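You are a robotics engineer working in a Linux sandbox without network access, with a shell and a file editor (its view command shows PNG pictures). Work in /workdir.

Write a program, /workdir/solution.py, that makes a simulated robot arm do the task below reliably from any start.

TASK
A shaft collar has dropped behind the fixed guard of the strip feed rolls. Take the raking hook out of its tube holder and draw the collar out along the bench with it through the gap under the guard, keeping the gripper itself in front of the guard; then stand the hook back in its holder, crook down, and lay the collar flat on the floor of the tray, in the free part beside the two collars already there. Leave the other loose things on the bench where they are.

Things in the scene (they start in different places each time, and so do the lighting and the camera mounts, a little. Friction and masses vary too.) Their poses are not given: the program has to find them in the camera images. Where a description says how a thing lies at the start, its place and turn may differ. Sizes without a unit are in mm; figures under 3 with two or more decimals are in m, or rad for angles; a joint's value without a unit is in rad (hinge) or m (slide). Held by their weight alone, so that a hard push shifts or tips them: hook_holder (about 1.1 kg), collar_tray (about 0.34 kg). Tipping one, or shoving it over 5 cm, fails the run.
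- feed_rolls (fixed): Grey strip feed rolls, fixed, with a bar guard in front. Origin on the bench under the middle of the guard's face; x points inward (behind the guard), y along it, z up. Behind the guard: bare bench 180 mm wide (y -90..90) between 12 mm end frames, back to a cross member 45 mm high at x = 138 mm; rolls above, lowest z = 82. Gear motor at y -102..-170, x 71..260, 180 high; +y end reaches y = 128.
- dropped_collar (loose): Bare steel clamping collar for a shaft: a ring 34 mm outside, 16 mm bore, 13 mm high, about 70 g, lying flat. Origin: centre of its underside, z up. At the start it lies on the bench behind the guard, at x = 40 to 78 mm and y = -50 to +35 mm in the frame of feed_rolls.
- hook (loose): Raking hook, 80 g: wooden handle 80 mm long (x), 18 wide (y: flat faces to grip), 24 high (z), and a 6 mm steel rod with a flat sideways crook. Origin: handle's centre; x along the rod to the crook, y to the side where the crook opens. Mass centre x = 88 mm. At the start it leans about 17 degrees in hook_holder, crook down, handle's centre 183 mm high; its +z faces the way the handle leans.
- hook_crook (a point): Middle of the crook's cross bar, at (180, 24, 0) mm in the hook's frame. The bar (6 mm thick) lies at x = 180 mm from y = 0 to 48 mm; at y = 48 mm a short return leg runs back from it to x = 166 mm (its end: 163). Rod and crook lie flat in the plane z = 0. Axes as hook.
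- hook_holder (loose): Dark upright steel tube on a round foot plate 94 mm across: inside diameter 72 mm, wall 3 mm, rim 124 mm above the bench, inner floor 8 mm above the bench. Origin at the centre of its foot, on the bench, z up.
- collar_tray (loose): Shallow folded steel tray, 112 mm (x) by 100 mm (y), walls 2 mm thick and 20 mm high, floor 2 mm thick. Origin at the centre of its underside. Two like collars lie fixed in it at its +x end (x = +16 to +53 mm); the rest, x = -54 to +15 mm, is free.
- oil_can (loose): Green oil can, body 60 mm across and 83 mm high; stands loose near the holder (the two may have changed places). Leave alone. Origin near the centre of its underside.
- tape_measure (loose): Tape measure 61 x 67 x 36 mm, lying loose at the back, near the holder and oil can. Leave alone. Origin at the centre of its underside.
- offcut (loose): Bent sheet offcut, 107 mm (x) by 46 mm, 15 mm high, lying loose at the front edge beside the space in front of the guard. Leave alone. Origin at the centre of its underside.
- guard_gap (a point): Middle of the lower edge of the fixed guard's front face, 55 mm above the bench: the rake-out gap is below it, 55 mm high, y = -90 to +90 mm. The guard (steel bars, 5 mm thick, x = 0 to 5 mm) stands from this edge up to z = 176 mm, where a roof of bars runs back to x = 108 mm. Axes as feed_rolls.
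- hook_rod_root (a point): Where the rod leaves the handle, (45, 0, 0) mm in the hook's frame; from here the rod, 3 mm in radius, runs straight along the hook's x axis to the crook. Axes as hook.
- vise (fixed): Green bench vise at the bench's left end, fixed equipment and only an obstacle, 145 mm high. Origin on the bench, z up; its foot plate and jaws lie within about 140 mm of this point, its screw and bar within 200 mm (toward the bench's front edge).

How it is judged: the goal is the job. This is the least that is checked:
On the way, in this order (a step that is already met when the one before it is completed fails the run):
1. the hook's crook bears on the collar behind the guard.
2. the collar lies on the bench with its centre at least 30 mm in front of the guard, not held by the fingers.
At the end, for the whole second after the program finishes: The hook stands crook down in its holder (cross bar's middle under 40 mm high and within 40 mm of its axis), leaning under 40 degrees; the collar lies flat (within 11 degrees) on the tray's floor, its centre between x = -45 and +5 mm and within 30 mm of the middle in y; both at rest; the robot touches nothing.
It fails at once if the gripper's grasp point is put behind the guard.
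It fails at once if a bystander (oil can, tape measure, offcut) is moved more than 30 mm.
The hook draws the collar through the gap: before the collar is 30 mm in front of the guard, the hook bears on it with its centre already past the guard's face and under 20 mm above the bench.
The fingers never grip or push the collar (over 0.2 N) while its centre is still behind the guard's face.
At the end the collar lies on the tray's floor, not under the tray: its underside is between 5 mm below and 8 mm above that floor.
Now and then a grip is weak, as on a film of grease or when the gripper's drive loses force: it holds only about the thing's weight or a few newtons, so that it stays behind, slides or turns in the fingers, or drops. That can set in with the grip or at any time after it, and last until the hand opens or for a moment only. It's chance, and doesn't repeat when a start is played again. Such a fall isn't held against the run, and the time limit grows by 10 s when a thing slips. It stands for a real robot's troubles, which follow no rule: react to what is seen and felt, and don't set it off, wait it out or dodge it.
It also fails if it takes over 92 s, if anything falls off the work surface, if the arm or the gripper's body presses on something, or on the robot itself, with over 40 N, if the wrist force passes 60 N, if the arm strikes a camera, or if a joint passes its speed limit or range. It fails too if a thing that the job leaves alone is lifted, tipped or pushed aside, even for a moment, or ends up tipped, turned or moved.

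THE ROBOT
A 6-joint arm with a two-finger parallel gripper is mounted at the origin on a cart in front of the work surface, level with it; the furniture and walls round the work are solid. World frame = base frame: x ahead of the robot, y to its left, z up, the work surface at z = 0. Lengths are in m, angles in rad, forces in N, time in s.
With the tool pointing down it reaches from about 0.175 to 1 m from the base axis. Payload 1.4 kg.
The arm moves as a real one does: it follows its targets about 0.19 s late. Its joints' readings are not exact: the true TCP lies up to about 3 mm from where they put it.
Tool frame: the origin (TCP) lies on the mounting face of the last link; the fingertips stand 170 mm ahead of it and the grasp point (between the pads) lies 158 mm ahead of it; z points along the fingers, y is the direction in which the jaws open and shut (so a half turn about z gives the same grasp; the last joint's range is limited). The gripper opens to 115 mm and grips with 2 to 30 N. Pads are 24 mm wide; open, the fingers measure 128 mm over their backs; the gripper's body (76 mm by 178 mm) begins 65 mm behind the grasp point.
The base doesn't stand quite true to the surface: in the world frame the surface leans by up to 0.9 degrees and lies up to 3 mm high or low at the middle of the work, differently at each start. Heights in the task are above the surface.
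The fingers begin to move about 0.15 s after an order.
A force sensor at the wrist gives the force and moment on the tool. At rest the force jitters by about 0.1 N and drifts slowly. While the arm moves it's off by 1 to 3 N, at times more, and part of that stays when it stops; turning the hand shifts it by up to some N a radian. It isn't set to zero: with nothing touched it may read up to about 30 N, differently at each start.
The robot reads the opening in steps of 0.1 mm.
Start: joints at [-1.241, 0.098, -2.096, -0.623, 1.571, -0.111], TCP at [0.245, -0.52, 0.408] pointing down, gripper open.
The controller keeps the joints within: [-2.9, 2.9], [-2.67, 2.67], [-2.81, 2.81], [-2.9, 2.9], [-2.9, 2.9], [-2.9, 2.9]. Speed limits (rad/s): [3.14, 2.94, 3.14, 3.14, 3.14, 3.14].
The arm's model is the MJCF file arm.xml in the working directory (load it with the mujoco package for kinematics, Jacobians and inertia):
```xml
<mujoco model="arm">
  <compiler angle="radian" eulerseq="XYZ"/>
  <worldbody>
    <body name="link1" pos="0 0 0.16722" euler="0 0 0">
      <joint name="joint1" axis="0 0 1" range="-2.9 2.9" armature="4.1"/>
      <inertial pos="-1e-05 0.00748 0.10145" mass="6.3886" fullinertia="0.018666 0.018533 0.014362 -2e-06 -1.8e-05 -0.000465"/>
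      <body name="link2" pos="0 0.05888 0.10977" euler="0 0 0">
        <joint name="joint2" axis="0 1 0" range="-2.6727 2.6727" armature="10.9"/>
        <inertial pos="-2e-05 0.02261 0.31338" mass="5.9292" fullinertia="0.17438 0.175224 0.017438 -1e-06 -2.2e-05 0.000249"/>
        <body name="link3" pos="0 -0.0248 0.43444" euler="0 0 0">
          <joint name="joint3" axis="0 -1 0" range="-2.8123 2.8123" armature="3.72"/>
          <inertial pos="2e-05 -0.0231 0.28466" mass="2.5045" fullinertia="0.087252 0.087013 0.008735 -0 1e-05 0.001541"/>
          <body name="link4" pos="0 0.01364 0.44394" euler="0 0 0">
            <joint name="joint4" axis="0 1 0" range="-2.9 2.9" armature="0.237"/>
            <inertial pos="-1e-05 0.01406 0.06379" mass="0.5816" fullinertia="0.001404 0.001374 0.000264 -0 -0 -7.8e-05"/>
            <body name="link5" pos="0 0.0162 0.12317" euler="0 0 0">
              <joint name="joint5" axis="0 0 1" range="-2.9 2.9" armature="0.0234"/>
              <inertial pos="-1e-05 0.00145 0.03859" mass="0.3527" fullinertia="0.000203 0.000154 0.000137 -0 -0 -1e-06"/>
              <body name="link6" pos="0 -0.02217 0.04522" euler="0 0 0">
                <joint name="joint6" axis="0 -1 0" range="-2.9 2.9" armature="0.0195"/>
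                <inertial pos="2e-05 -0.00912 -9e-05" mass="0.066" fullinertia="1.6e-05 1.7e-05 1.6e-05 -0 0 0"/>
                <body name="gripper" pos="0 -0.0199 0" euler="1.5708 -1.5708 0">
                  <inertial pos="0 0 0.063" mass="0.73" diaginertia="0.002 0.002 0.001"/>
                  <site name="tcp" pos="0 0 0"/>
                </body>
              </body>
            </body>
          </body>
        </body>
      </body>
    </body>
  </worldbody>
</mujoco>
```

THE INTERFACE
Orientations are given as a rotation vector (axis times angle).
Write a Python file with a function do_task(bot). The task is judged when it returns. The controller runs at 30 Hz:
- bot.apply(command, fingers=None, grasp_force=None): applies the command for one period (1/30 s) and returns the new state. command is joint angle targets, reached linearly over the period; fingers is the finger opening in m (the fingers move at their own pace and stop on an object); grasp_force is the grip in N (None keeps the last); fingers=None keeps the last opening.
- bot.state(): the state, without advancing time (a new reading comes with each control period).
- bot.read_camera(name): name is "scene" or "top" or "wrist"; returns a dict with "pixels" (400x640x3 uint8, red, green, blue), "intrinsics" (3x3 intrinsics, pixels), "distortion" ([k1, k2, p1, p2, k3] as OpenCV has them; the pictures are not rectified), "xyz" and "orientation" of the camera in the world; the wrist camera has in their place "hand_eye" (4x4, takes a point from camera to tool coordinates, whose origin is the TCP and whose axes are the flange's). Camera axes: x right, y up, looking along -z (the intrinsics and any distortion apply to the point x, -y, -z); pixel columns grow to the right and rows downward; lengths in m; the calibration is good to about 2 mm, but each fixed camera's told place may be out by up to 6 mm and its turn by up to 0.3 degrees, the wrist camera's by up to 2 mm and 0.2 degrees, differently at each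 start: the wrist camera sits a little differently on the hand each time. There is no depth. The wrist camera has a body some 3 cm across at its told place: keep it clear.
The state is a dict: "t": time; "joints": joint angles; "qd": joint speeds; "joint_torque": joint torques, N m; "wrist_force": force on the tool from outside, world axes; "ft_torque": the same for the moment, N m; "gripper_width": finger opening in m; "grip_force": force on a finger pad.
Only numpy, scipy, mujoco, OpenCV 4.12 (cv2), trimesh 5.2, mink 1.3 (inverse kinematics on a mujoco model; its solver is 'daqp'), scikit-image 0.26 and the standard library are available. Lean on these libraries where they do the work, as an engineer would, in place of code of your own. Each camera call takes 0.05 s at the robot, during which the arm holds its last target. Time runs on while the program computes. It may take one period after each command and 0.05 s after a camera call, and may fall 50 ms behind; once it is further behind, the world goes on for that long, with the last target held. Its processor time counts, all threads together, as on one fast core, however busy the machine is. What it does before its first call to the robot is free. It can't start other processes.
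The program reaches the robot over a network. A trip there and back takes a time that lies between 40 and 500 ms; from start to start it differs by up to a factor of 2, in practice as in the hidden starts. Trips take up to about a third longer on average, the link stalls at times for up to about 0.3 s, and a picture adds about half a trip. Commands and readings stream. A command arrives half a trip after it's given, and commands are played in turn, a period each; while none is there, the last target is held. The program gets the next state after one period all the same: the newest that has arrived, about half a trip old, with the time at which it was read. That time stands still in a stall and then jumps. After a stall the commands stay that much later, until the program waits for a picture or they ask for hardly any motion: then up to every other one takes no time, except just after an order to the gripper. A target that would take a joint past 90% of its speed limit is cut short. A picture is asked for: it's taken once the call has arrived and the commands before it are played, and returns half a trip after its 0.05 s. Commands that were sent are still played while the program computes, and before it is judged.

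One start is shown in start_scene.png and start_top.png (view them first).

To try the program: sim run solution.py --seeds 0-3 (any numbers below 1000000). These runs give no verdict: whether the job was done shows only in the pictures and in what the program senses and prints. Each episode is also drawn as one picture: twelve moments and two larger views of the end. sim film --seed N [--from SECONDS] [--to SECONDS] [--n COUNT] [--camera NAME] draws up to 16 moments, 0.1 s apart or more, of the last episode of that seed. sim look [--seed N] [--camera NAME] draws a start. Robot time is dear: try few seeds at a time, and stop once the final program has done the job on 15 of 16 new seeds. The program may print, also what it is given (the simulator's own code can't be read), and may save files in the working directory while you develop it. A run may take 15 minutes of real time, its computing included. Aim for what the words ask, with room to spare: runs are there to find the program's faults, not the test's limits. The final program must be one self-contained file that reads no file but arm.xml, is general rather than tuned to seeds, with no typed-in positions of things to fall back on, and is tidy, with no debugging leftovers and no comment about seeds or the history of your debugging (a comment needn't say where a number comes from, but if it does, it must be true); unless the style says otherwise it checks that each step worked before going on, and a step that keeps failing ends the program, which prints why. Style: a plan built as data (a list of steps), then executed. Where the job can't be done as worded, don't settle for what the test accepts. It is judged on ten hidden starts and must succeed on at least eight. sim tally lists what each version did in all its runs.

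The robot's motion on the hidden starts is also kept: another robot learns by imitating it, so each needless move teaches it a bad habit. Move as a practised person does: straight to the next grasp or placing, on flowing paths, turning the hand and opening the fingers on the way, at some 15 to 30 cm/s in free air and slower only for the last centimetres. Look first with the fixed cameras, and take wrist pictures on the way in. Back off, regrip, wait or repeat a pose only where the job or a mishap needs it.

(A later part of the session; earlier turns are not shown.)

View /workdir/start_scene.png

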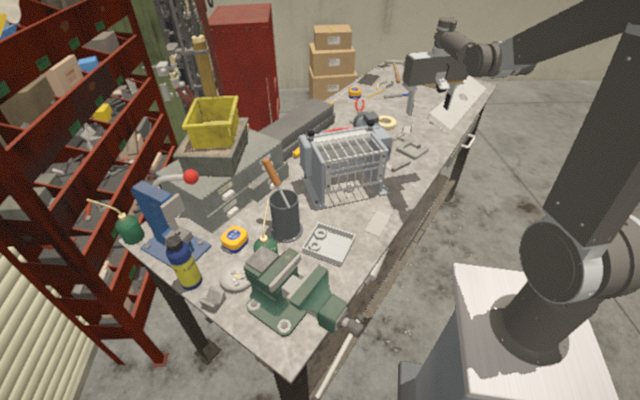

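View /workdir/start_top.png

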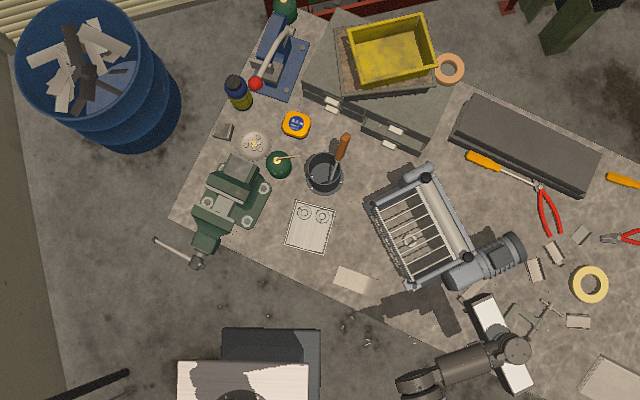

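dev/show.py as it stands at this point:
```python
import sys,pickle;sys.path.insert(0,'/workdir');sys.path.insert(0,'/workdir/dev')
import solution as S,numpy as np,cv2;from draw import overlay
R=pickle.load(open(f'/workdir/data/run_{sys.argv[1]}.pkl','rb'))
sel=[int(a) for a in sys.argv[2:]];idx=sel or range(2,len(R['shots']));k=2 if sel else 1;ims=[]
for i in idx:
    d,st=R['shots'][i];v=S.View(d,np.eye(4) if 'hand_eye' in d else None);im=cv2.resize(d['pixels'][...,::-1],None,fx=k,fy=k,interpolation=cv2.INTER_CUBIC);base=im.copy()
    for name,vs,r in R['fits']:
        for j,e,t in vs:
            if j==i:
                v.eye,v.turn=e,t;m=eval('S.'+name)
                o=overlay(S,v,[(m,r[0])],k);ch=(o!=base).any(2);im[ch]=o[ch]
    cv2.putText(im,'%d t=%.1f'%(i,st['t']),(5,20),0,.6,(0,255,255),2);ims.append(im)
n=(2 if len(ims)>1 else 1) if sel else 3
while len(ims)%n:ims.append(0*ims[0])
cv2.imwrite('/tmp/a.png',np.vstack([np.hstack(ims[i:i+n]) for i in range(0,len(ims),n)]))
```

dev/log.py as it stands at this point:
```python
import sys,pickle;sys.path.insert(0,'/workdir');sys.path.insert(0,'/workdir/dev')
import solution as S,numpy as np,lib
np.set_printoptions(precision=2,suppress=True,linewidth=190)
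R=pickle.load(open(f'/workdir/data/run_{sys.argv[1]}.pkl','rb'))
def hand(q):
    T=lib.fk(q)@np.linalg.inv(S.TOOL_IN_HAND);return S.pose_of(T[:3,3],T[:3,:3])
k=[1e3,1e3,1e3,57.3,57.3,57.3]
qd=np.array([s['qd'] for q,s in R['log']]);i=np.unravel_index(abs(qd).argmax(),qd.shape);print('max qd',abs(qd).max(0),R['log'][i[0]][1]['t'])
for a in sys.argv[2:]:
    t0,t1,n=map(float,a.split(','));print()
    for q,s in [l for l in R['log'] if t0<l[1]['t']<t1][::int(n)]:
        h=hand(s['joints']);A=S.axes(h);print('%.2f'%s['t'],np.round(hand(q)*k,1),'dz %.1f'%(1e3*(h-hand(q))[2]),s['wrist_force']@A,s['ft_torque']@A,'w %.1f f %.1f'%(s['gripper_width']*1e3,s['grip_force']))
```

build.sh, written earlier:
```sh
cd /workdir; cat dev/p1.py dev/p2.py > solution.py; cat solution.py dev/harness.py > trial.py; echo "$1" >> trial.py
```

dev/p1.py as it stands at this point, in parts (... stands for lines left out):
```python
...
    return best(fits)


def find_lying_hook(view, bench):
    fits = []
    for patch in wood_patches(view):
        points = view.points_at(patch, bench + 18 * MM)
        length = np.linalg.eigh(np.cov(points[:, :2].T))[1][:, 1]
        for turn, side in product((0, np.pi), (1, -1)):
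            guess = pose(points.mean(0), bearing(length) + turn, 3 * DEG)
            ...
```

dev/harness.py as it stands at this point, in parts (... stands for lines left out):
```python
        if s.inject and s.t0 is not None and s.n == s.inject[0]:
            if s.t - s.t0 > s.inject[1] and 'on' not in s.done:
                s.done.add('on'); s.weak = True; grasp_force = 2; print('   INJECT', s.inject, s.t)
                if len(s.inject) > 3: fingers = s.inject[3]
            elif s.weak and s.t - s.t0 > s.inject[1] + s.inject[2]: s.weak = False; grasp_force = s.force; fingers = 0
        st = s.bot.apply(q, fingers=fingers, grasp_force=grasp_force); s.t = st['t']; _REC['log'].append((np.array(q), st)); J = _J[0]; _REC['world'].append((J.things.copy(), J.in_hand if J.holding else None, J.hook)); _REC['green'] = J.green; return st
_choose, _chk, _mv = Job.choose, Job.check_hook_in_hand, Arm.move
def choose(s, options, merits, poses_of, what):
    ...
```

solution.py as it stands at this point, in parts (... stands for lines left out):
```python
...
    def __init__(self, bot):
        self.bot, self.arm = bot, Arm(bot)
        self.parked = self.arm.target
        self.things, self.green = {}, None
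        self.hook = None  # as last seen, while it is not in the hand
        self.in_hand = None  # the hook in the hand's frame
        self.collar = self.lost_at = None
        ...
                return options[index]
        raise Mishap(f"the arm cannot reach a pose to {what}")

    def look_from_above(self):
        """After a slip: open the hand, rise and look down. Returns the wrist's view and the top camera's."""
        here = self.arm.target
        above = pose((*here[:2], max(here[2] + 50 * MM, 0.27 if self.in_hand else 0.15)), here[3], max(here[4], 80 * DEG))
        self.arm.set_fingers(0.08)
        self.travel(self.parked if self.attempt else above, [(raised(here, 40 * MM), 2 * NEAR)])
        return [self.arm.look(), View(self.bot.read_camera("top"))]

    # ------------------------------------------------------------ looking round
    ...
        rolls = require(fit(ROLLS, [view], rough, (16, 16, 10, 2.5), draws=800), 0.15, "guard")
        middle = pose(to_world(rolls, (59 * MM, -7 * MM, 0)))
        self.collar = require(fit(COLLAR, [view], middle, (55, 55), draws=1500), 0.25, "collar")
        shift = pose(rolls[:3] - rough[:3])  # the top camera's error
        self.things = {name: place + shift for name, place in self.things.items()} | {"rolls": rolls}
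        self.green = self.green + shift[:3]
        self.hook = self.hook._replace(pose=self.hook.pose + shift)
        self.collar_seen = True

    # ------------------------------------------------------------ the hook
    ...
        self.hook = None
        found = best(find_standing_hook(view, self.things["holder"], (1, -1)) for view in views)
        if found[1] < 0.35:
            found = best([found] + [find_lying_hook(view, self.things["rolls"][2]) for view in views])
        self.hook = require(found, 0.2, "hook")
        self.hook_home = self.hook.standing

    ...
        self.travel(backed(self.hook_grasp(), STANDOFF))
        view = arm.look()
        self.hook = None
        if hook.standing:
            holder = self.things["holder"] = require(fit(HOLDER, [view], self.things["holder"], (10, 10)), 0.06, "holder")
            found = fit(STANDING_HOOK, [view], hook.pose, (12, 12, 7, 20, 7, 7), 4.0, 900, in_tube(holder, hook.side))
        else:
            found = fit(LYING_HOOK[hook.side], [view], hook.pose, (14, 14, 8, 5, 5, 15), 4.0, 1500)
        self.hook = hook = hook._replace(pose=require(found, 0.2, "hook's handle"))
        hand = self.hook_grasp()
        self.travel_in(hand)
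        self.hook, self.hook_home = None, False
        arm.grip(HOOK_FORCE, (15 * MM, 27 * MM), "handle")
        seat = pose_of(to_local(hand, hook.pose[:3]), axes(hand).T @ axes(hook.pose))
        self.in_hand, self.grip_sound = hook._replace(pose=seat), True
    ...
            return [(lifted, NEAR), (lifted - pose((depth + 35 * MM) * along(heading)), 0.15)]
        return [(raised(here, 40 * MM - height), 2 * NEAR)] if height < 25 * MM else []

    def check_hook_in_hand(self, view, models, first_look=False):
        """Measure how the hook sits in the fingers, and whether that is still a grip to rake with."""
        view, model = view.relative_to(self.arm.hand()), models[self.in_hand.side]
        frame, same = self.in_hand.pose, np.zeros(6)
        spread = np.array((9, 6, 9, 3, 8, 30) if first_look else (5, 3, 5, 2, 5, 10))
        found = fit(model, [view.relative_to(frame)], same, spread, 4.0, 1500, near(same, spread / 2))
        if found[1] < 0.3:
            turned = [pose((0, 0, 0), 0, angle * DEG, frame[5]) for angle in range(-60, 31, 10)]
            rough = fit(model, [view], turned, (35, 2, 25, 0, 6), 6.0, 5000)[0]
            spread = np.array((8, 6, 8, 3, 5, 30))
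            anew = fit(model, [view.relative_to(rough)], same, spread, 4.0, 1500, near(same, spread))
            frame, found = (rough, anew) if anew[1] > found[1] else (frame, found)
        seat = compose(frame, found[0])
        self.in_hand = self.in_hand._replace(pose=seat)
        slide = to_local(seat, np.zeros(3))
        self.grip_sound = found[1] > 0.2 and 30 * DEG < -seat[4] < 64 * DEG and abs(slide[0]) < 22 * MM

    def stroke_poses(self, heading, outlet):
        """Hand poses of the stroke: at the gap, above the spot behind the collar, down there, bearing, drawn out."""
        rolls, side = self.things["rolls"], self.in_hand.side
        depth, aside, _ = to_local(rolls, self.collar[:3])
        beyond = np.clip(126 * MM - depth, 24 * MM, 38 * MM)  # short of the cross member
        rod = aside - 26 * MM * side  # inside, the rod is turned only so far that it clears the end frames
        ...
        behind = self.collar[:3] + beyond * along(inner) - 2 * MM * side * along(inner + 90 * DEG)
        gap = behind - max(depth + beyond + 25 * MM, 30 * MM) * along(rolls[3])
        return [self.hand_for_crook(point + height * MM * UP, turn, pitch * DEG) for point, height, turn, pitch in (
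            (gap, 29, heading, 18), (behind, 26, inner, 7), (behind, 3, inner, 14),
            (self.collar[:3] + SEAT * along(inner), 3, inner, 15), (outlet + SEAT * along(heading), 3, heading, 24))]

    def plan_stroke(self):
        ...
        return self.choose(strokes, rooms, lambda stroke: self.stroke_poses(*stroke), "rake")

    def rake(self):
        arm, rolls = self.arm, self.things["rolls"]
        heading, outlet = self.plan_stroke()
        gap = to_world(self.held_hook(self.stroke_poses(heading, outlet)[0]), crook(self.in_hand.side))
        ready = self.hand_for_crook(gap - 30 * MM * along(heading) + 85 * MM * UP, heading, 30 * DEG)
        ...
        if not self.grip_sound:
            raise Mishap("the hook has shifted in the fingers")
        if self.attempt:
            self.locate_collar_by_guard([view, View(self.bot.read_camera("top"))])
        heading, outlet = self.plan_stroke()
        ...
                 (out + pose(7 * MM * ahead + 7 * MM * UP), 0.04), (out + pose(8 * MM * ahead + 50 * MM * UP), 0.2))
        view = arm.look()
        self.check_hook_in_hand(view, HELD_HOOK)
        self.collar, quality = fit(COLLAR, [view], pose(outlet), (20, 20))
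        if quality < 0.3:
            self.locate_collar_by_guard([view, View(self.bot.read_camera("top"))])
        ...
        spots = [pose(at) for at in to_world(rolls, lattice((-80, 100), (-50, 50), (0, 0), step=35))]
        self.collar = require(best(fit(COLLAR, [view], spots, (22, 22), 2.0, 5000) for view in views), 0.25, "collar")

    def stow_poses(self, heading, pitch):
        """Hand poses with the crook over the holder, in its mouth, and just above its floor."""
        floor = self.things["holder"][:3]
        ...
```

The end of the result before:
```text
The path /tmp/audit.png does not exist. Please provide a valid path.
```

```bash
cd /workdir; for f in dev/audit.py dev/show.py dev/log.py; do sed -i '1a import solution;sys.modules["program"]=solution' $f; done; python dev/audit.py 3861_1947 4033_1923 3679_2161 3654_2077; python dev/show.py 4033_1923 4 5; python dev/log.py 3861_1947 6.2,7.5,3
```

View /tmp/audit.png

View /tmp/a.png

```text
3861_1947 grasp x max -19; hand/rolls 19@30.9 hand/tray 10@34.2 hand/offcut 13@29.8 hand/green 16@31.8 hook/rolls 6@17.7 hook/holder 3@12.0 hook/tray 16@20.6 hook/green 15@6.9
4033_1923 grasp x max -15; hook/holder 4@7.4
3679_2161 grasp x max -19; hand/tray 5@20.7 hand/offcut 15@20.9 hand/green 20@35.8 hook/rolls 8@12.7 hook/holder 4@7.4 hook/tray 17@28.6
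3654_2077 grasp x max -22; hand/tray 17@34.4 hand/offcut 12@19.9 hook/rolls 9@18.5 hook/holder 4@12.6 hook/tray 13@6.8
max qd [0.57 1.5  1.01 1.77 0.85 1.79] 14.1

6.22 [ 624.  -216.9  184.2   94.5  108.5    2.3] dz 1.0 [17.91  0.1   1.02] [ 0.01 -0.19 -0.18] w 43.6 f 0.0
6.32 [ 624.  -216.9  184.2   94.5  108.5    2.3] dz 0.9 [17.98 -0.01  1.02] [ 0.01 -0.19 -0.18] w 28.9 f 0.0
6.42 [ 624.  -216.9  184.2   94.5  108.5    2.3] dz 0.6 [17.53 -0.48  1.79] [ 0.02 -0.28 -0.27] w 19.1 f 2.0
6.52 [ 623.9 -216.9  184.2   94.5  108.5    2.3] dz 0.5 [16.84 -0.52  1.35] [ 0.01 -0.24 -0.27] w 19.1 f 2.0
6.62 [ 623.7 -216.7  185.    94.4  108.6    2.2] dz -0.5 [17.97 -0.1   1.51] [ 0.04 -0.19 -0.21] w 18.0 f 1.9
6.71 [ 622.5 -215.9  188.6   94.   109.4    2. ] dz -4.2 [17.69 -0.45  1.23] [ 0.03 -0.21 -0.29] w 18.0 f 2.0
6.81 [ 620.3 -214.3  195.4   93.2  110.8    1.6] dz -11.1 [18.31 -0.86  0.89] [ 0.03 -0.22 -0.32] w 18.1 f 2.0
6.92 [ 617.6 -212.5  203.7   92.3  112.5    1.1] dz -16.7 [17.82  0.5   1.32] [ 0.03 -0.2  -0.26] w 18.1 f 2.0
7.02 [ 615.  -210.8  212.7   91.3  114.2    0.6] dz -19.3 [17.77  0.22  1.64] [ 0.03 -0.25 -0.21] w 18.0 f 2.0
7.11 [ 612.8 -209.8  224.6   90.1  115.4    0.2] dz -23.3 [17.02  0.54  2.84] [ 0.03 -0.27 -0.19] w 18.0 f 2.0
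7.22 [ 611.1 -209.8  240.9   88.5  115.9    0. ] dz -29.4 [17.31  0.98  3.71] [ 0.02 -0.32 -0.15] w 18.0 f 2.0
7.31 [ 609.7 -210.5  260.1   86.7  116.     0. ] dz -38.8 [17.03  0.34  3.81] [ 0.02 -0.34 -0.16] w 18.0 f 2.0
7.42 [ 608.2 -211.2  280.    84.8  116.    -0. ] dz -43.2 [16.53  2.03  4.18] [ 0.03 -0.35 -0.11] w 6.7 f 0.0
```

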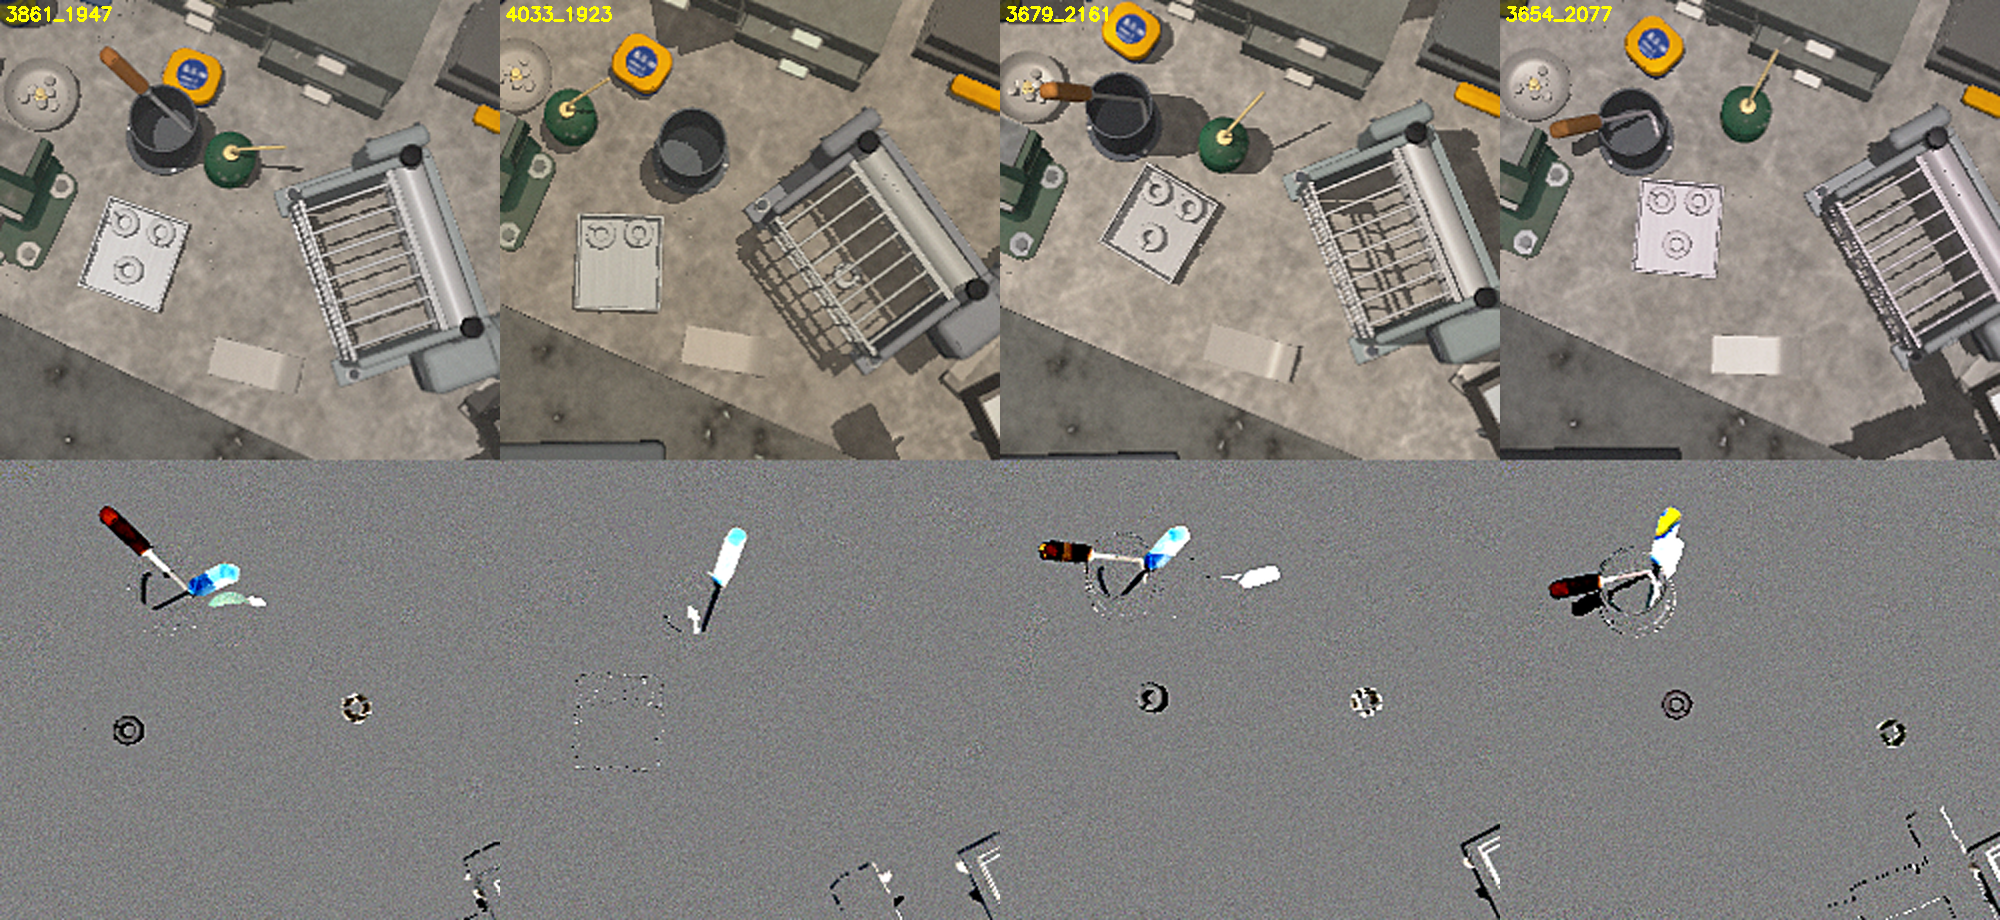

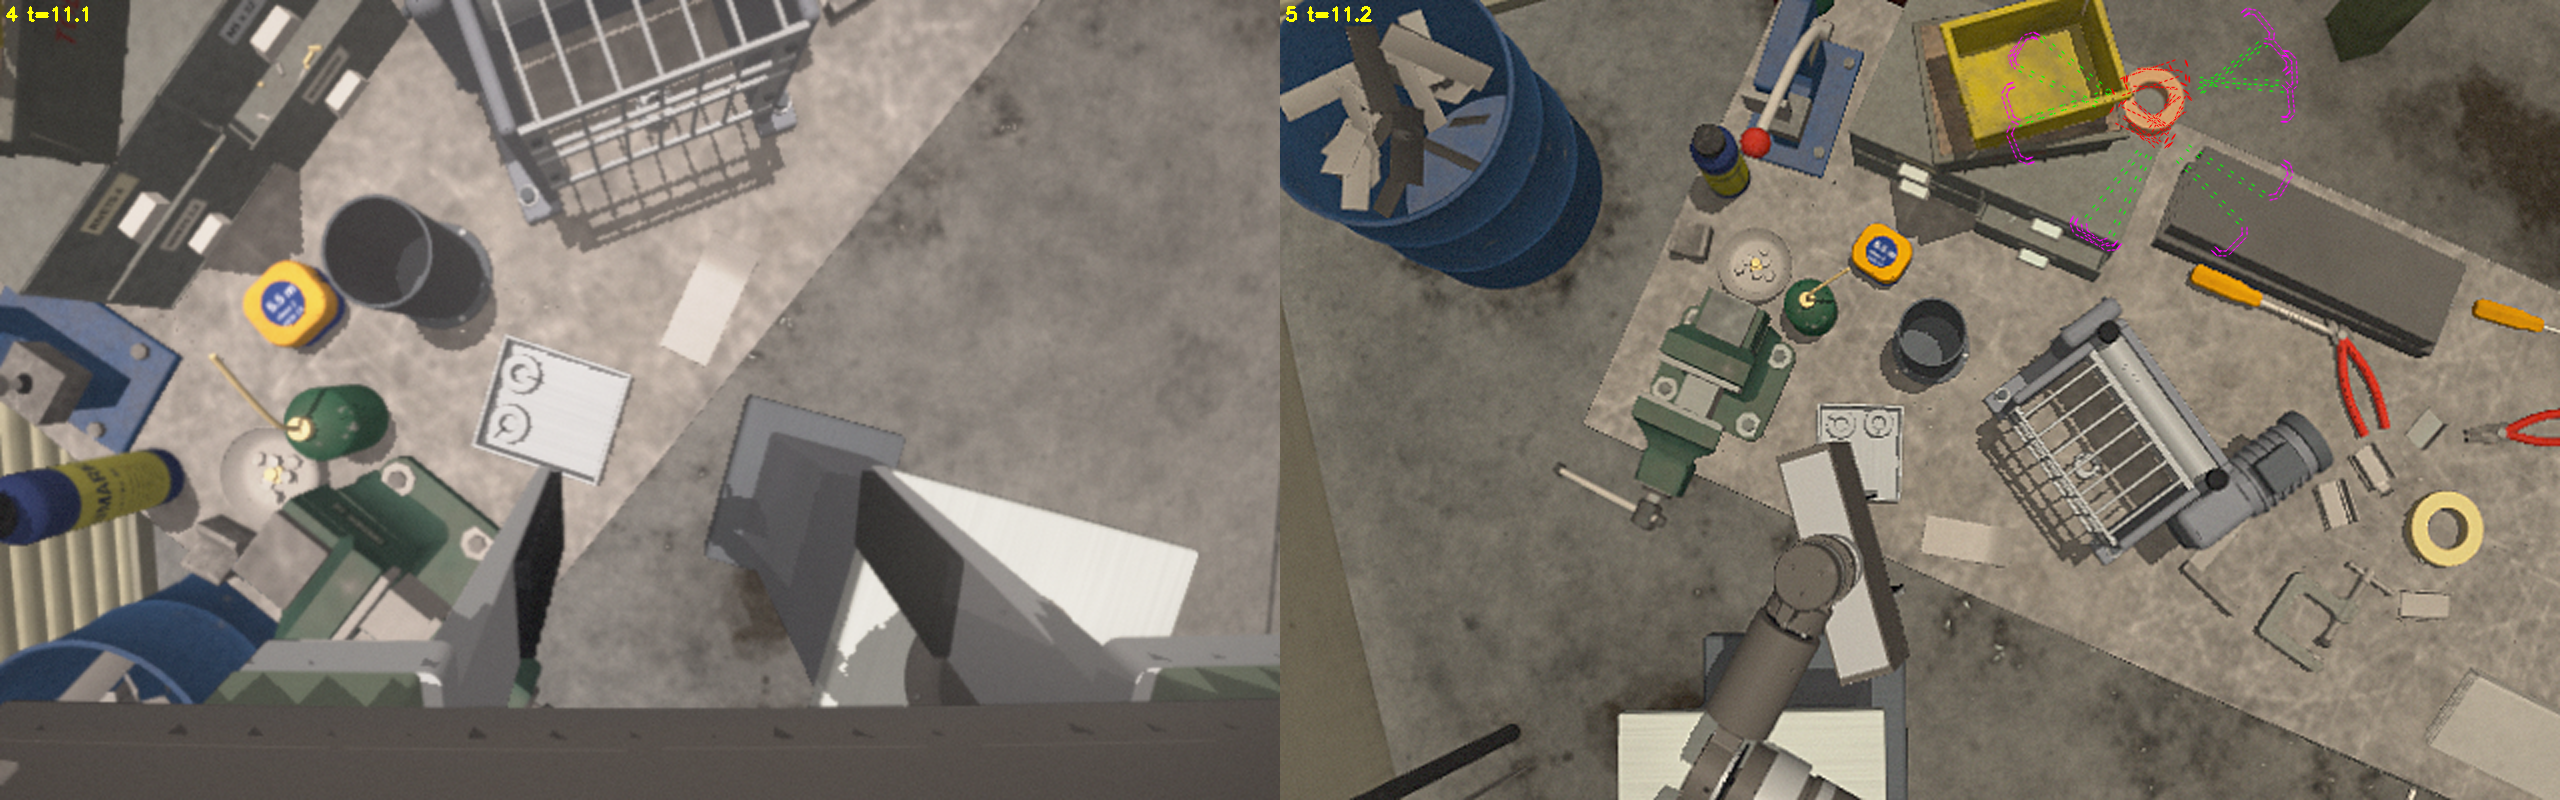

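```bash
cd /workdir; python - <<'E'
s=open('dev/p1.py').read()
def rep(a,b):
    global s
    assert a in s,a
    s=s.replace(a,b)
def between(a,b,new):
    global s
    i=s.index(a);j=s.index(b,i) if b else len(s);s=s[:i]+new+s[j:]
rep('''def find_lying_hook(view, bench):
    fits = []
    for patch in wood_patches(view):
        points = view.points_at(patch, bench + 18 * MM)
''','''def find_lying_hook(view, rolls):
    fits = []
    for patch in wood_patches(view):
        points = view.points_at(patch, rolls[2] + 18 * MM)
        if np.linalg.norm(points.mean(0) - rolls[:3]) > 0.4:
            continue
''')
open('dev/p1.py','w').write(s)
s=open('dev/p2.py').read()
rep('''find_lying_hook(view, self.things["rolls"][2])''','''find_lying_hook(view, self.things["rolls"])''')
rep('self.hook = require(found, 0.2, "hook")','self.hook = require(found, 0.28, "hook")')
rep('View(self.bot.read_camera("top"))','self.top_view()')
rep("        self.things, self.green = {}, None\n","        self.things, self.green, self.top_error = {}, None, np.zeros(3)\n")
rep('''    def look_from_above''','''    def top_view(self):
        view = View(self.bot.read_camera("top"))
        view.eye = view.eye - self.top_error
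        return view

    def look_from_above''')
between("        shift = pose(rolls[:3] - rough[:3])","        self.collar_seen = True",'''        self.top_error = rough[:3] - rolls[:3]
        self.things = {name: place - pose(self.top_error) for name, place in self.things.items()} | {"rolls": rolls}
        self.green = self.green - self.top_error
        self.hook = self.hook._replace(pose=self.hook.pose - pose(self.top_error))
''')
between("        if hook.standing:\n            holder =","        hand = self.hook_grasp()",'''        if hook.standing:
            holder = require(fit(HOLDER, [view], self.things["holder"], (10, 10)), 0.06, "holder")
            self.things["holder"] = holder
            found = fit(STANDING_HOOK, [view], hook.pose, (12, 12, 7, 20, 7, 7), 4.0, 900, in_tube(holder, hook.side))
        else:
            fits = {side: fit(LYING_HOOK[side], [view], hook.pose, (14, 14, 8, 5, 5, 15), 4.0, 1500) for side in (1, -1)}
            hook = hook._replace(side=max(fits, key=lambda side: fits[side][1]))
            found = fits[hook.side]
        self.hook = hook = hook._replace(pose=require(found, 0.25, "hook's handle"))
''')
between("    def check_hook_in_hand","    def stroke_poses",'''    def check_hook_in_hand(self, view, models, first_look=False):
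        """Measure how the hook sits in the fingers, and whether that is still a grip to rake with."""
        view = view.relative_to(self.arm.hand())

        def refit(seat, side, spread):
            same = np.zeros(6)
            change, quality = fit(models[side], [view.relative_to(seat)], same, spread, 4.0, 1500,
                                  near(same, np.array(spread) / 2))
            return Hook(compose(seat, change), side, False), quality

        seat, side, _ = self.in_hand
        found = refit(seat, side, (9, 6, 9, 3, 8, 30) if first_look else (5, 3, 5, 2, 5, 10))
        if found[1] < 0.36:
            turned = [pose((0, 0, 0), 0, angle * DEG) for angle in range(-70, 31, 10)]
            rough = fit(models[side], [view], turned, (35, 2, 25, 0, 6), 6.0, 5000)[0]
            found = best([found] + [refit(rough, side, (10, 6, 10, 3, 6, 30)) for side in (1, -1)])
        self.in_hand, seat = found[0], found[0].pose
        slide = to_local(seat, np.zeros(3))[0]
        self.grip_sound = found[1] > 0.2 and 30 * DEG < -seat[4] < 64 * DEG and abs(slide) < 22 * MM

''')
rep("(gap, 29, heading, 18), (behind, 26, inner, 7), (behind, 3, inner, 14),","(gap, 27, heading, 16), (behind, 24, inner, 6), (behind, 3, inner, 12),")
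rep("3, inner, 15)","3, inner, 14)")
rep('''            self.locate_collar_by_guard([view, self.top_view()])
        heading''','''            self.locate_collar_by_guard([view, self.top_view()])
            if self.collar_out:
                return
        heading''')
between("        self.collar, quality = fit(COLLAR, [view], pose(outlet)","    def stow_poses",'''        collar, quality = fit(COLLAR, [view], pose(outlet), (17, 17))
        if quality > 0.3:
            self.collar, self.collar_out = collar, True
        else:
            self.locate_collar_by_guard([view, self.top_view()])
        if not self.collar_out:
            raise Mishap("the collar did not come out with the hook")

    def locate_collar_by_guard(self, views):
        rolls = self.things["rolls"]
        spots = [pose(at) for at in to_world(rolls, lattice((-90, 100), (-55, 55), (0, 0), step=38))]
        found = best(fit(COLLAR, [view], spots, (22, 22), 2.0, 6000, off_the_others(self.things["tray"]))
                     for view in views)
        self.collar = require(found, 0.25, "collar")
        self.collar_out = to_local(rolls, self.collar[:3])[0] < -50 * MM

''')
rep("        arm, rolls = self.arm, self.things[\"rolls\"]\n        heading, outlet = self.plan","        arm = self.arm\n        heading, outlet = self.plan")
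open('dev/p2.py','w').write(s)
s=open('dev/harness.py').read()
rep("if len(s.inject) > 3: fingers = s.inject[3]","if len(s.inject) > 3:\n                    if s.inject[3] < 1: fingers = s.inject[3]\n                    else: grasp_force = s.inject[3]")
open('dev/harness.py','w').write(s)
E
sh dev/build.sh "INJECT={'4003_1915':(1,2.2,99,3),'3625_2138':(2,1.2,.4,.05),'3855_2176':(1,5.2,99,2),'3768_2019':(1,8.6,99,3)}" && sim run trial.py --seeds 4-7 | grep -v 'fit \(HOLDER\|ROLLS\)'; python dev/audit.py 4003_1915 3625_2138 3855_2176 3768_2019
```

View /tmp/audit.png

```text
seed 4: ran (53.24 s, 2.3 s of it while the program computed)
  peaks (forces smoothed over 0.04 s; joint_speed as a share of its limit): {'wrist_N': 8.09, 'joint_speed': 0.61}
  printed:
      0.0 s  survey the bench
    ID 4003_1915
      0.0 s  look behind the guard
          fit COLLAR         [ 456.9 -399.     1.9    0.     0.     0. ] 0.51 55ms
      2.6 s  take the hook
          choose grip the hook [ 670. -254.  181.  138.  106.    7.] room [30. 65.] 
          fit STANDING_HOOK  [ 665.8 -251.1  179.   143.4   64.6    4. ] 0.69 139ms
          choose grip the hook [ 667. -252.  182.  137.  107.    7.] room [30. 62.] 
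      7.1 s  rake the collar out
          choose rake [ 390. -141.   79.  -72.   58.    7.] room [34. 25. 26. 21. 25.] [-70.  -0.   0.]
       INJECT (1, 2.2, 99, 3) 8.7917
          fit HELD_HOOK[-1]  [ 2.9  0.6  0.9  0.6 -5.6  0. ] 0.15 156ms
          fit HELD_HOOK[-1]  [ 4.5  1.6 -2.   0.  -9.7  0. ] 0.47 187ms
          fit HELD_HOOK[1]   [-0.7  0.5  0.8 -0.4  0.1 -1.1] 0.28 137ms
          fit HELD_HOOK[-1]  [-0.2  0.5  0.3 -0.4  0.   0.4] 0.49 127ms
          in hand [ 4.2  2.1 -1.7 -0.4 -9.7  0.5] w 18.0 False
             failed: the hook has shifted in the fingers
     11.8 s  stand the hook in its holder
          fit HELD_HOOK[-1]  [-0.   0.   0.  -0.  -0.1 -0.4] 0.43 160ms
          in hand [ 4.2  2.1 -1.7 -0.5 -9.8  0.1] w 18.0 False
          choose stand the hook in its holder [ 670. -203.  348. -128.   90.    0.] room [158.  88.  31.] 
          fit HOOK_OVER_HOLDER[-1] [-0.1  0.1  0.1  0.   0.1  0.2] 0.50 164ms
          in hand [ 4.   2.2 -1.6 -0.4 -9.7  0.2] w 18.0 False
     17.8 s  leave the hook standing
          fit STANDING_HOOK  [ 683.4 -209.4  184.7 -222.1   74.9    2.7] 0.07 112ms
          fit STANDING_HOOK  [ 686.9 -207.6  180.8 -151.    65.2    0.1] 0.49 100ms
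     18.9 s  take the hook
          choose grip the hook [ 688. -207.  184. -151.  107.    0.] room [23. 52.] 
          fit STANDING_HOOK  [ 686.1 -207.5  177.8 -153.4   64.8    1.7] 0.64 135ms
          choose grip the hook [ 687. -207.  181. -153.  107.    2.] room [18. 47.] 
     21.9 s  rake the collar out
          choose rake [ 390. -141.   79.  -70.   58.   -0.] room [25. 25. 27. 21. 21.] [-70.  -0.   0.]
          fit HELD_HOOK[-1]  [ 1.8  1.5 -0.6 -0.6  1.5  2.7] 0.52 163ms
          in hand [  4.    1.5   2.7   1.3 -40.6   2.5] w 18.5 True
          fit COLLAR         [ 456.6 -397.1    1.9    0.     0.     0. ] 0.30 123ms
          fit COLLAR         [ 455.7 -398.9    1.9    0.     0.     0. ] 0.56 129ms
          choose rake [ 387. -140.   80.  -68.   57.   -2.] room [28. 24. 24. 20. 16.] [-70.  -0.   0.]
          touch True dz to end 4.5
          fit HELD_HOOK[-1]  [ 0.4  0.1  0.1  0.2 -0.4 -0.4] 0.53 108ms
          in hand [  4.2   1.6   3.1   1.2 -40.9   2. ] w 18.2 True
          fit COLLAR         [ 426.2 -271.7    1.9    0.     0.     0. ] 0.48 40ms
     31.3 s  stand the hook in its holder
          choose stand the hook in its holder [ 678. -181.  346. -116.  116.   -0.] room [139.  76.  24.] 
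          fit HOOK_OVER_HOLDER[-1] [-0.5  0.1  0.6 -0.2 -0.  -3.2] 0.45 132ms
          in hand [  3.5   1.6   3.2  -1.  -40.9  -0.3] w 18.2 True
     36.4 s  leave the hook standing
          choose grip the collar [ 425. -270.   20.  -55.   78.    0.] room [ 9. 20.] 
          fit STANDING_HOOK  [ 680.7 -174.8  180.8 -148.9   64.4   -5. ] 0.21 120ms
          fit STANDING_HOOK  [ 683.2 -179.3  172.  -136.    61.8    5. ] 0.69 87ms
     38.2 s  pick up the collar
          choose grip the collar [ 425. -270.   20.  -55.   78.    0.] room [ 9. 20.] 
          fit COLLAR         [ 425.6 -271.8    1.9    0.     0.     0. ] 0.57 28ms
          collar in tray frame [  -9.6 -126.9    0. ]
             failed: the fingers closed to 42 mm, not on the collar
     40.7 s  find the collar again
          fit COLLAR         [ 426.2 -272.     1.9    0.     0.     0. ] 0.57 84ms
          fit COLLAR         [ 489.4 -216.3    1.9    0.     0.     0. ] 0.26 92ms
          collar in tray frame [  -9.  -126.7    0. ]
     42.3 s  pick up the collar
          choose grip the collar [ 425. -270.   20.  -55.   78.    0.] room [ 9. 20.] 
          fit COLLAR         [ 426.7 -272.3    1.9    0.     0.     0. ] 0.58 36ms
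          collar in tray frame [  -8.5 -126.8    0. ]
     45.0 s  lay the collar in the tray
          choose lay the collar down [ 467. -151.   22.  -24.   78.    0.] room [16. 42.] 
          fit TRAY           [ 485.8 -160.2    1.   -23.9    0.     0. ] 0.46 68ms
          touch True dz to end 2.1
          fit COLLAR         [ 469.  -153.8    1.     0.     0.     0. ] 0.12 56ms
          collar in tray frame [-18.5  -0.7   2. ]
     49.2 s  done
seed 5: ran (40.49 s, 1.62 s of it while the program computed)
  peaks (forces smoothed over 0.04 s; joint_speed as a share of its limit): {'wrist_N': 6.05, 'joint_speed': 0.61}
  printed:
      0.0 s  survey the bench
    ID 3625_2138
      0.0 s  look behind the guard
          fit COLLAR         [ 455.9 -411.    -5.1    0.     0.     0. ] 0.49 48ms
      2.6 s  take the hook
          choose grip the hook [ 627. -190.  175.  122.  105.    1.] room [32. 76.] 
          fit STANDING_HOOK  [ 625.8 -181.8  173.9  119.8   64.3    2.3] 0.68 124ms
          choose grip the hook [ 627. -183.  177.  120.  106.    2.] room [34. 82.] 
      6.9 s  rake the collar out
          choose rake [ 407. -174.   72.  -77.   58.    0.] room [31. 27. 25. 27. 20.] [-85.  30.   0.]
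          fit HELD_HOOK[-1]  [ 2.2  0.6 -0.5 -0.4  1.   1.2] 0.52 144ms
          in hand [  4.2   0.6   3.1   0.5 -41.    1.2] w 18.2 True
          choose rake [ 382. -176.   73.  -66.   57.   -1.] room [31. 18. 18. 16. 17.] [-85.  30.   0.]
          touch True dz to end 3.8
          fit HELD_HOOK[-1]  [-0.   0.2  0.3  0.2 -0.4 -1. ] 0.54 152ms
          in hand [  3.9   0.9   3.3   0.  -41.4   0.2] w 18.0 True
          fit COLLAR         [ 443.8 -282.    -5.1    0.     0.     0. ] 0.53 44ms
     16.8 s  stand the hook in its holder
          choose stand the hook in its holder [614. -78. 339. -62. 116.   0.] room [173. 121.  66.] 
          fit HOOK_OVER_HOLDER[-1] [-0.1 -0.4  0.4 -1.  -0.2  0.2] 0.29 115ms
          fit HOOK_OVER_HOLDER[-1] [  1.5   1.8   4.9   0.  -40.7   0. ] 0.30 119ms
          fit HOOK_OVER_HOLDER[1] [  0.6  -1.2  -2.1  -1.2   6.  -24.2] 0.22 96ms
          fit HOOK_OVER_HOLDER[-1] [ 0.1 -0.7 -0.8  1.6  0.6 -5.5] 0.37 108ms
          in hand [  2.1   1.    4.4  -2.4 -40.3  -5.2] w 18.0 True
     21.5 s  leave the hook standing
          choose grip the collar [ 443. -280.   13.  -67.   78.    0.] room [17. 42.] 
          fit STANDING_HOOK  [611.4 -82.7 171.7 -97.1  64.3  -5. ] 0.20 116ms
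          fit STANDING_HOOK  [616.8 -83.6 170.8 -81.1  64.6   5. ] 0.74 100ms
     23.6 s  pick up the collar
          choose grip the collar [ 443. -280.   13.  -67.   78.    0.] room [17. 42.] 
          fit COLLAR         [ 444.2 -281.5   -5.1    0.     0.     0. ] 0.62 32ms
          collar in tray frame [  30.6 -157.7    0. ]
     25.4 s  lay the collar in the tray
          choose lay the collar down [ 438. -116.   15.   -2.   78.    0.] room [11. 26.] 
       INJECT (2, 1.2, 0.4, 0.05) 26.2083
             failed: it slipped out of the fingers
     27.0 s  find the collar again
          fit COLLAR         [ 417.8 -193.1   -5.1    0.     0.     0. ] 0.46 96ms
          fit COLLAR         [ 427.3 -182.6   -5.1    0.     0.     0. ] 0.27 80ms
          collar in tray frame [-19.8 -80.4   0. ]
     28.4 s  pick up the collar
          choose grip the collar [ 418. -193.   10. -112.   90.    0.] room [17. 48.] 
          fit COLLAR         [ 416.8 -191.4   -5.1    0.     0.     0. ] 0.60 60ms
          collar in tray frame [-21.3 -79.1   0. ]
     32.0 s  lay the collar in the tray
          choose lay the collar down [ 441. -116.   12. -167.   90.    0.] room [ 6. 16.] 
          fit TRAY           [ 459.  -115.6   -2.1  -16.6    0.     0. ] 0.40 76ms
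          touch False dz to end 1.5
          fit COLLAR         [ 440.6 -108.2   -2.1    0.     0.     0. ] 0.14 42ms
          collar in tray frame [-24.5  -2.2   2. ]
     36.3 s  done
seed 6: stopped at 26.72 s: the arm or the gripper's body pressed on something with over 40 N (gripper body/arm wrist3 on lever_punch_c14) (26.72 s, 2.07 s of it while the program computed)
  peaks (forces smoothed over 0.04 s; joint_speed as a share of its limit): {'wrist_N': 51.23, 'joint_speed': 0.62}
  printed:
      0.0 s  survey the bench
    ID 3855_2176
      0.0 s  look behind the guard
          fit COLLAR         [ 491.8 -385.2    3.     0.     0.     0. ] 0.46 40ms
      2.6 s  take the hook
          choose grip the hook [ 647. -307.  178.  128.  105.    3.] room [28. 49.] 
          fit STANDING_HOOK  [ 644.3 -304.4  181.8  127.7   66.5    2.3] 0.70 140ms
          choose grip the hook [ 645. -305.  185.  128.  108.    2.] room [33. 48.] 
      6.7 s  rake the collar out
          choose rake [ 428. -130.   80.  -70.   58.    0.] room [26. 23. 25. 24. 18.] [-85.  20.   0.]
          fit HELD_HOOK[-1]  [ 2.8  1.  -1.8 -0.4 -0.2  2.4] 0.50 170ms
          in hand [  5.6   1.    2.5   1.3 -42.2   2.1] w 18.2 True
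          choose rake [ 426. -129.   83.  -69.   58.   -2.] room [22. 24. 24. 23. 18.] [-85.  20.   0.]
       INJECT (1, 5.2, 99, 2) 11.4417
          touch False dz to end 1.1
          fit HELD_HOOK[-1]  [-0.1  0.9 -0.2  1.  -1.  -2.6] 0.08 138ms
          fit HELD_HOOK[-1]  [  5.8   0.6  -6.4   0.  -26.6   0. ] 0.51 115ms
          fit HELD_HOOK[1]   [-0.3  0.   0.4 -0.3  0.5 -3.3] 0.30 108ms
          fit HELD_HOOK[-1]  [ 0.   0.  -0.1 -0.3  0.  -0. ] 0.52 110ms
          in hand [  5.9   0.6  -6.4  -0.3 -26.6   0.1] w 18.0 False
          fit COLLAR         [ 417.9 -234.4    3.     0.     0.     0. ] 0.11 40ms
          fit COLLAR         [ 433.8 -226.3    3.     0.     0.     0. ] 0.18 147ms
          fit COLLAR         [ 508.  -434.8    3.     0.     0.     0. ] 0.33 111ms
             failed: the collar did not come out with the hook
     16.9 s  stand the hook in its holder
          fit HELD_HOOK[-1]  [-0.3 -0.3 -0.3 -0.1  0.9 -0. ] 0.04 143ms
          fit HELD_HOOK[-1]  [-3.2  2.  20.4  0.  22.4  0. ] 0.04 141ms
          fit HELD_HOOK[1]   [  0.3   2.   -4.6  -0.1   0.6 -29. ] 0.11 119ms
          fit HELD_HOOK[-1]  [ -1.1   0.3  -3.3   0.1   1.2 -13.3] 0.12 127ms
          in hand [ -5.5   2.3  17.8   5.2  24.1 -12.2] w 18.0 False
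          choose stand the hook in its holder [ 648. -236.  336.  -86.   66.    0.] room [134.  90.  43.] 
          fit HOOK_OVER_HOLDER[-1] [ 0.1  0.4  0.3  0.5 -3.5 -0.6] 0.10 154ms
          fit HOOK_OVER_HOLDER[-1] [ 14.3  -2.  -17.1   0.   -5.1   0. ] 0.13 135ms
          fit HOOK_OVER_HOLDER[1] [ 0.3  0.1 -0.6 -0.6  0.5  6.4] 0.16 128ms
          fit HOOK_OVER_HOLDER[-1] [  1.7  -0.   -4.2  -0.3   3.3 -10.1] 0.14 130ms
          in hand [ 14.6  -1.9 -17.7   0.   -4.6   6.4] w 18.0 False
     24.2 s  leave the hook standing
          fit LYING_HOOK[1]  [ 687.  -107.3   19.9 -144.2   10.1    0. ] 0.39 119ms
          fit LYING_HOOK[-1] [ 685.4 -111.5   30.  -143.4    6.1    0. ] 0.30 103ms
          fit LYING_HOOK[1]  [ 693.1 -102.    21.8   45.1   -4.3    0. ] 0.31 80ms
          fit LYING_HOOK[-1] [ 694.7 -101.7   20.8   41.5    5.4    0. ] 0.37 82ms
             failed: the hook does not stand in its holder
     25.3 s  take the hook
          choose grip the hook [ 689. -106.   24. -144.   58.    0.] room [-8.  4.] 
seed 7: ran (35.95 s, 1.92 s of it while the program computed)
  peaks (forces smoothed over 0.04 s; joint_speed as a share of its limit): {'wrist_N': 11.54, 'joint_speed': 0.62}
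  printed:
      0.0 s  survey the bench
    ID 3768_2019
      0.0 s  look behind the guard
          fit COLLAR         [ 506.1 -426.    -4.2    0.     0.     0. ] 0.43 47ms
      2.5 s  take the hook
          choose grip the hook [ 612. -319.  174.  128.  106.    2.] room [21. 54.] 
          fit STANDING_HOOK  [ 609.9 -314.8  177.   126.2   65.9    2.2] 0.66 112ms
          choose grip the hook [ 611. -316.  180.  126.  108.    2.] room [22. 61.] 
      6.8 s  rake the collar out
          choose rake [ 411. -191.   73.  -58.   58.    0.] room [30. 21. 21. 22. 49.] [-85. -10.   0.]
          fit HELD_HOOK[-1]  [ 1.2  1.8  1.  -0.5  0.   1.8] 0.47 147ms
          in hand [  2.4   1.8   3.5   0.8 -42.    1.7] w 18.2 True
          choose rake [ 408. -191.   73.  -57.   58.   -2.] room [29. 21. 20. 23. 50.] [-85. -10.   0.]
          touch True dz to end 5.5
       INJECT (1, 8.6, 99, 3) 14.9083
          fit HELD_HOOK[-1]  [-0.3  0.5 -1.1  1.1  2.3 -1.1] 0.15 143ms
          fit HELD_HOOK[-1]  [  2.3   2.    1.9   0.  -26.    0. ] 0.41 127ms
          fit HELD_HOOK[1]   [-0.1 -0.3  0.1 -0.4  0.4 -4.6] 0.28 120ms
          fit HELD_HOOK[-1]  [-0.2  0.3  0.4 -0.4  0.2 -0.3] 0.42 124ms
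          in hand [  2.    2.3   2.2  -0.5 -25.8  -0.1] w 18.0 False
          fit COLLAR         [ 414.  -297.5   -4.2    0.     0.     0. ] 0.39 35ms
     17.0 s  stand the hook in its holder
          fit HELD_HOOK[-1]  [ 0.2  0.4 -1.4  0.5  5.   0.4] 0.15 148ms
          fit HELD_HOOK[-1]  [  1.8   2.   -0.2   0.  -13.3   0. ] 0.43 147ms
          fit HELD_HOOK[1]   [ -0.3  -0.4   0.8  -0.1  -0.4 -10.4] 0.29 127ms
          fit HELD_HOOK[-1]  [-0.5  0.6  0.6 -0.4  0.2 -0.3] 0.46 120ms
          in hand [  1.1   2.6   0.3  -0.5 -13.1  -0.2] w 18.0 False
          choose stand the hook in its holder [ 604. -220.  337.  -74.   90.    1.] room [152.  83.  50.] 
          fit HOOK_OVER_HOLDER[-1] [ 0.1  0.   0.3 -0.1  0.3 -0.2] 0.42 179ms
          in hand [  1.1   2.6   0.5  -0.6 -12.9  -0.4] w 18.0 False
     23.6 s  leave the hook standing
          choose grip the collar [ 413. -296.   14.  -68.   78.    0.] room [26. 41.] 
          fit STANDING_HOOK  [ 595.1 -213.7  178.8  -95.5   72.4   -5. ] 0.24 116ms
          fit STANDING_HOOK  [ 599.9 -218.7  171.4  -79.5   65.6    4.9] 0.73 100ms
     25.6 s  pick up the collar
          choose grip the collar [ 413. -296.   14.  -68.   78.    0.] room [20. 41.] 
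          fit COLLAR         [ 404.8 -286.    -4.2    0.     0.     0. ] 0.52 48ms
          collar in tray frame [  13.3 -121.4    0. ]
     27.6 s  lay the collar in the tray
          choose lay the collar down [ 466. -175.   16.  -45.   78.    0.] room [16. 43.] 
          fit TRAY           [ 481.4 -186.3    0.5  -45.3    0.     0. ] 0.42 80ms
          touch False dz to end 1.9
          fit COLLAR         [ 469.6 -171.     0.5    0.     0.     0. ] 0.16 48ms
          collar in tray frame [-18.5   2.2   2. ]
     32.0 s  done
seed 4 drawn, picture: /workdir/pics/film_34_4.png
seed 5 drawn, picture: /workdir/pics/film_34_5.png
seed 6 drawn, picture: /workdir/pics/film_34_6.png
seed 7 drawn, picture: /workdir/pics/film_34_7.png
4 run
4003_1915 grasp x max -18; hand/rolls 10@41.4 hand/tray 11@29.7 hand/offcut 5@41.2 hand/can 8@36.8 hook/rolls 10@27.7 hook/holder 4@22.4 hook/tray 11@30.4 hook/offcut 14@12.4
3625_2138 grasp x max -20; hand/tray 7@35.7 hand/offcut 10@14.7 hand/green 16@36.2 hook/rolls 12@13.1 hook/holder 4@7.4 hook/tray 19@16.0
Traceback (most recent call last):
  File "/workdir/dev/audit.py", line 7, in <module>
    for (q,s),(th,ih,hk) in list(zip(R['log'],R['world']))[:R['end']]:
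                                              ~^^^^^^^^^
KeyError: 'world'
```

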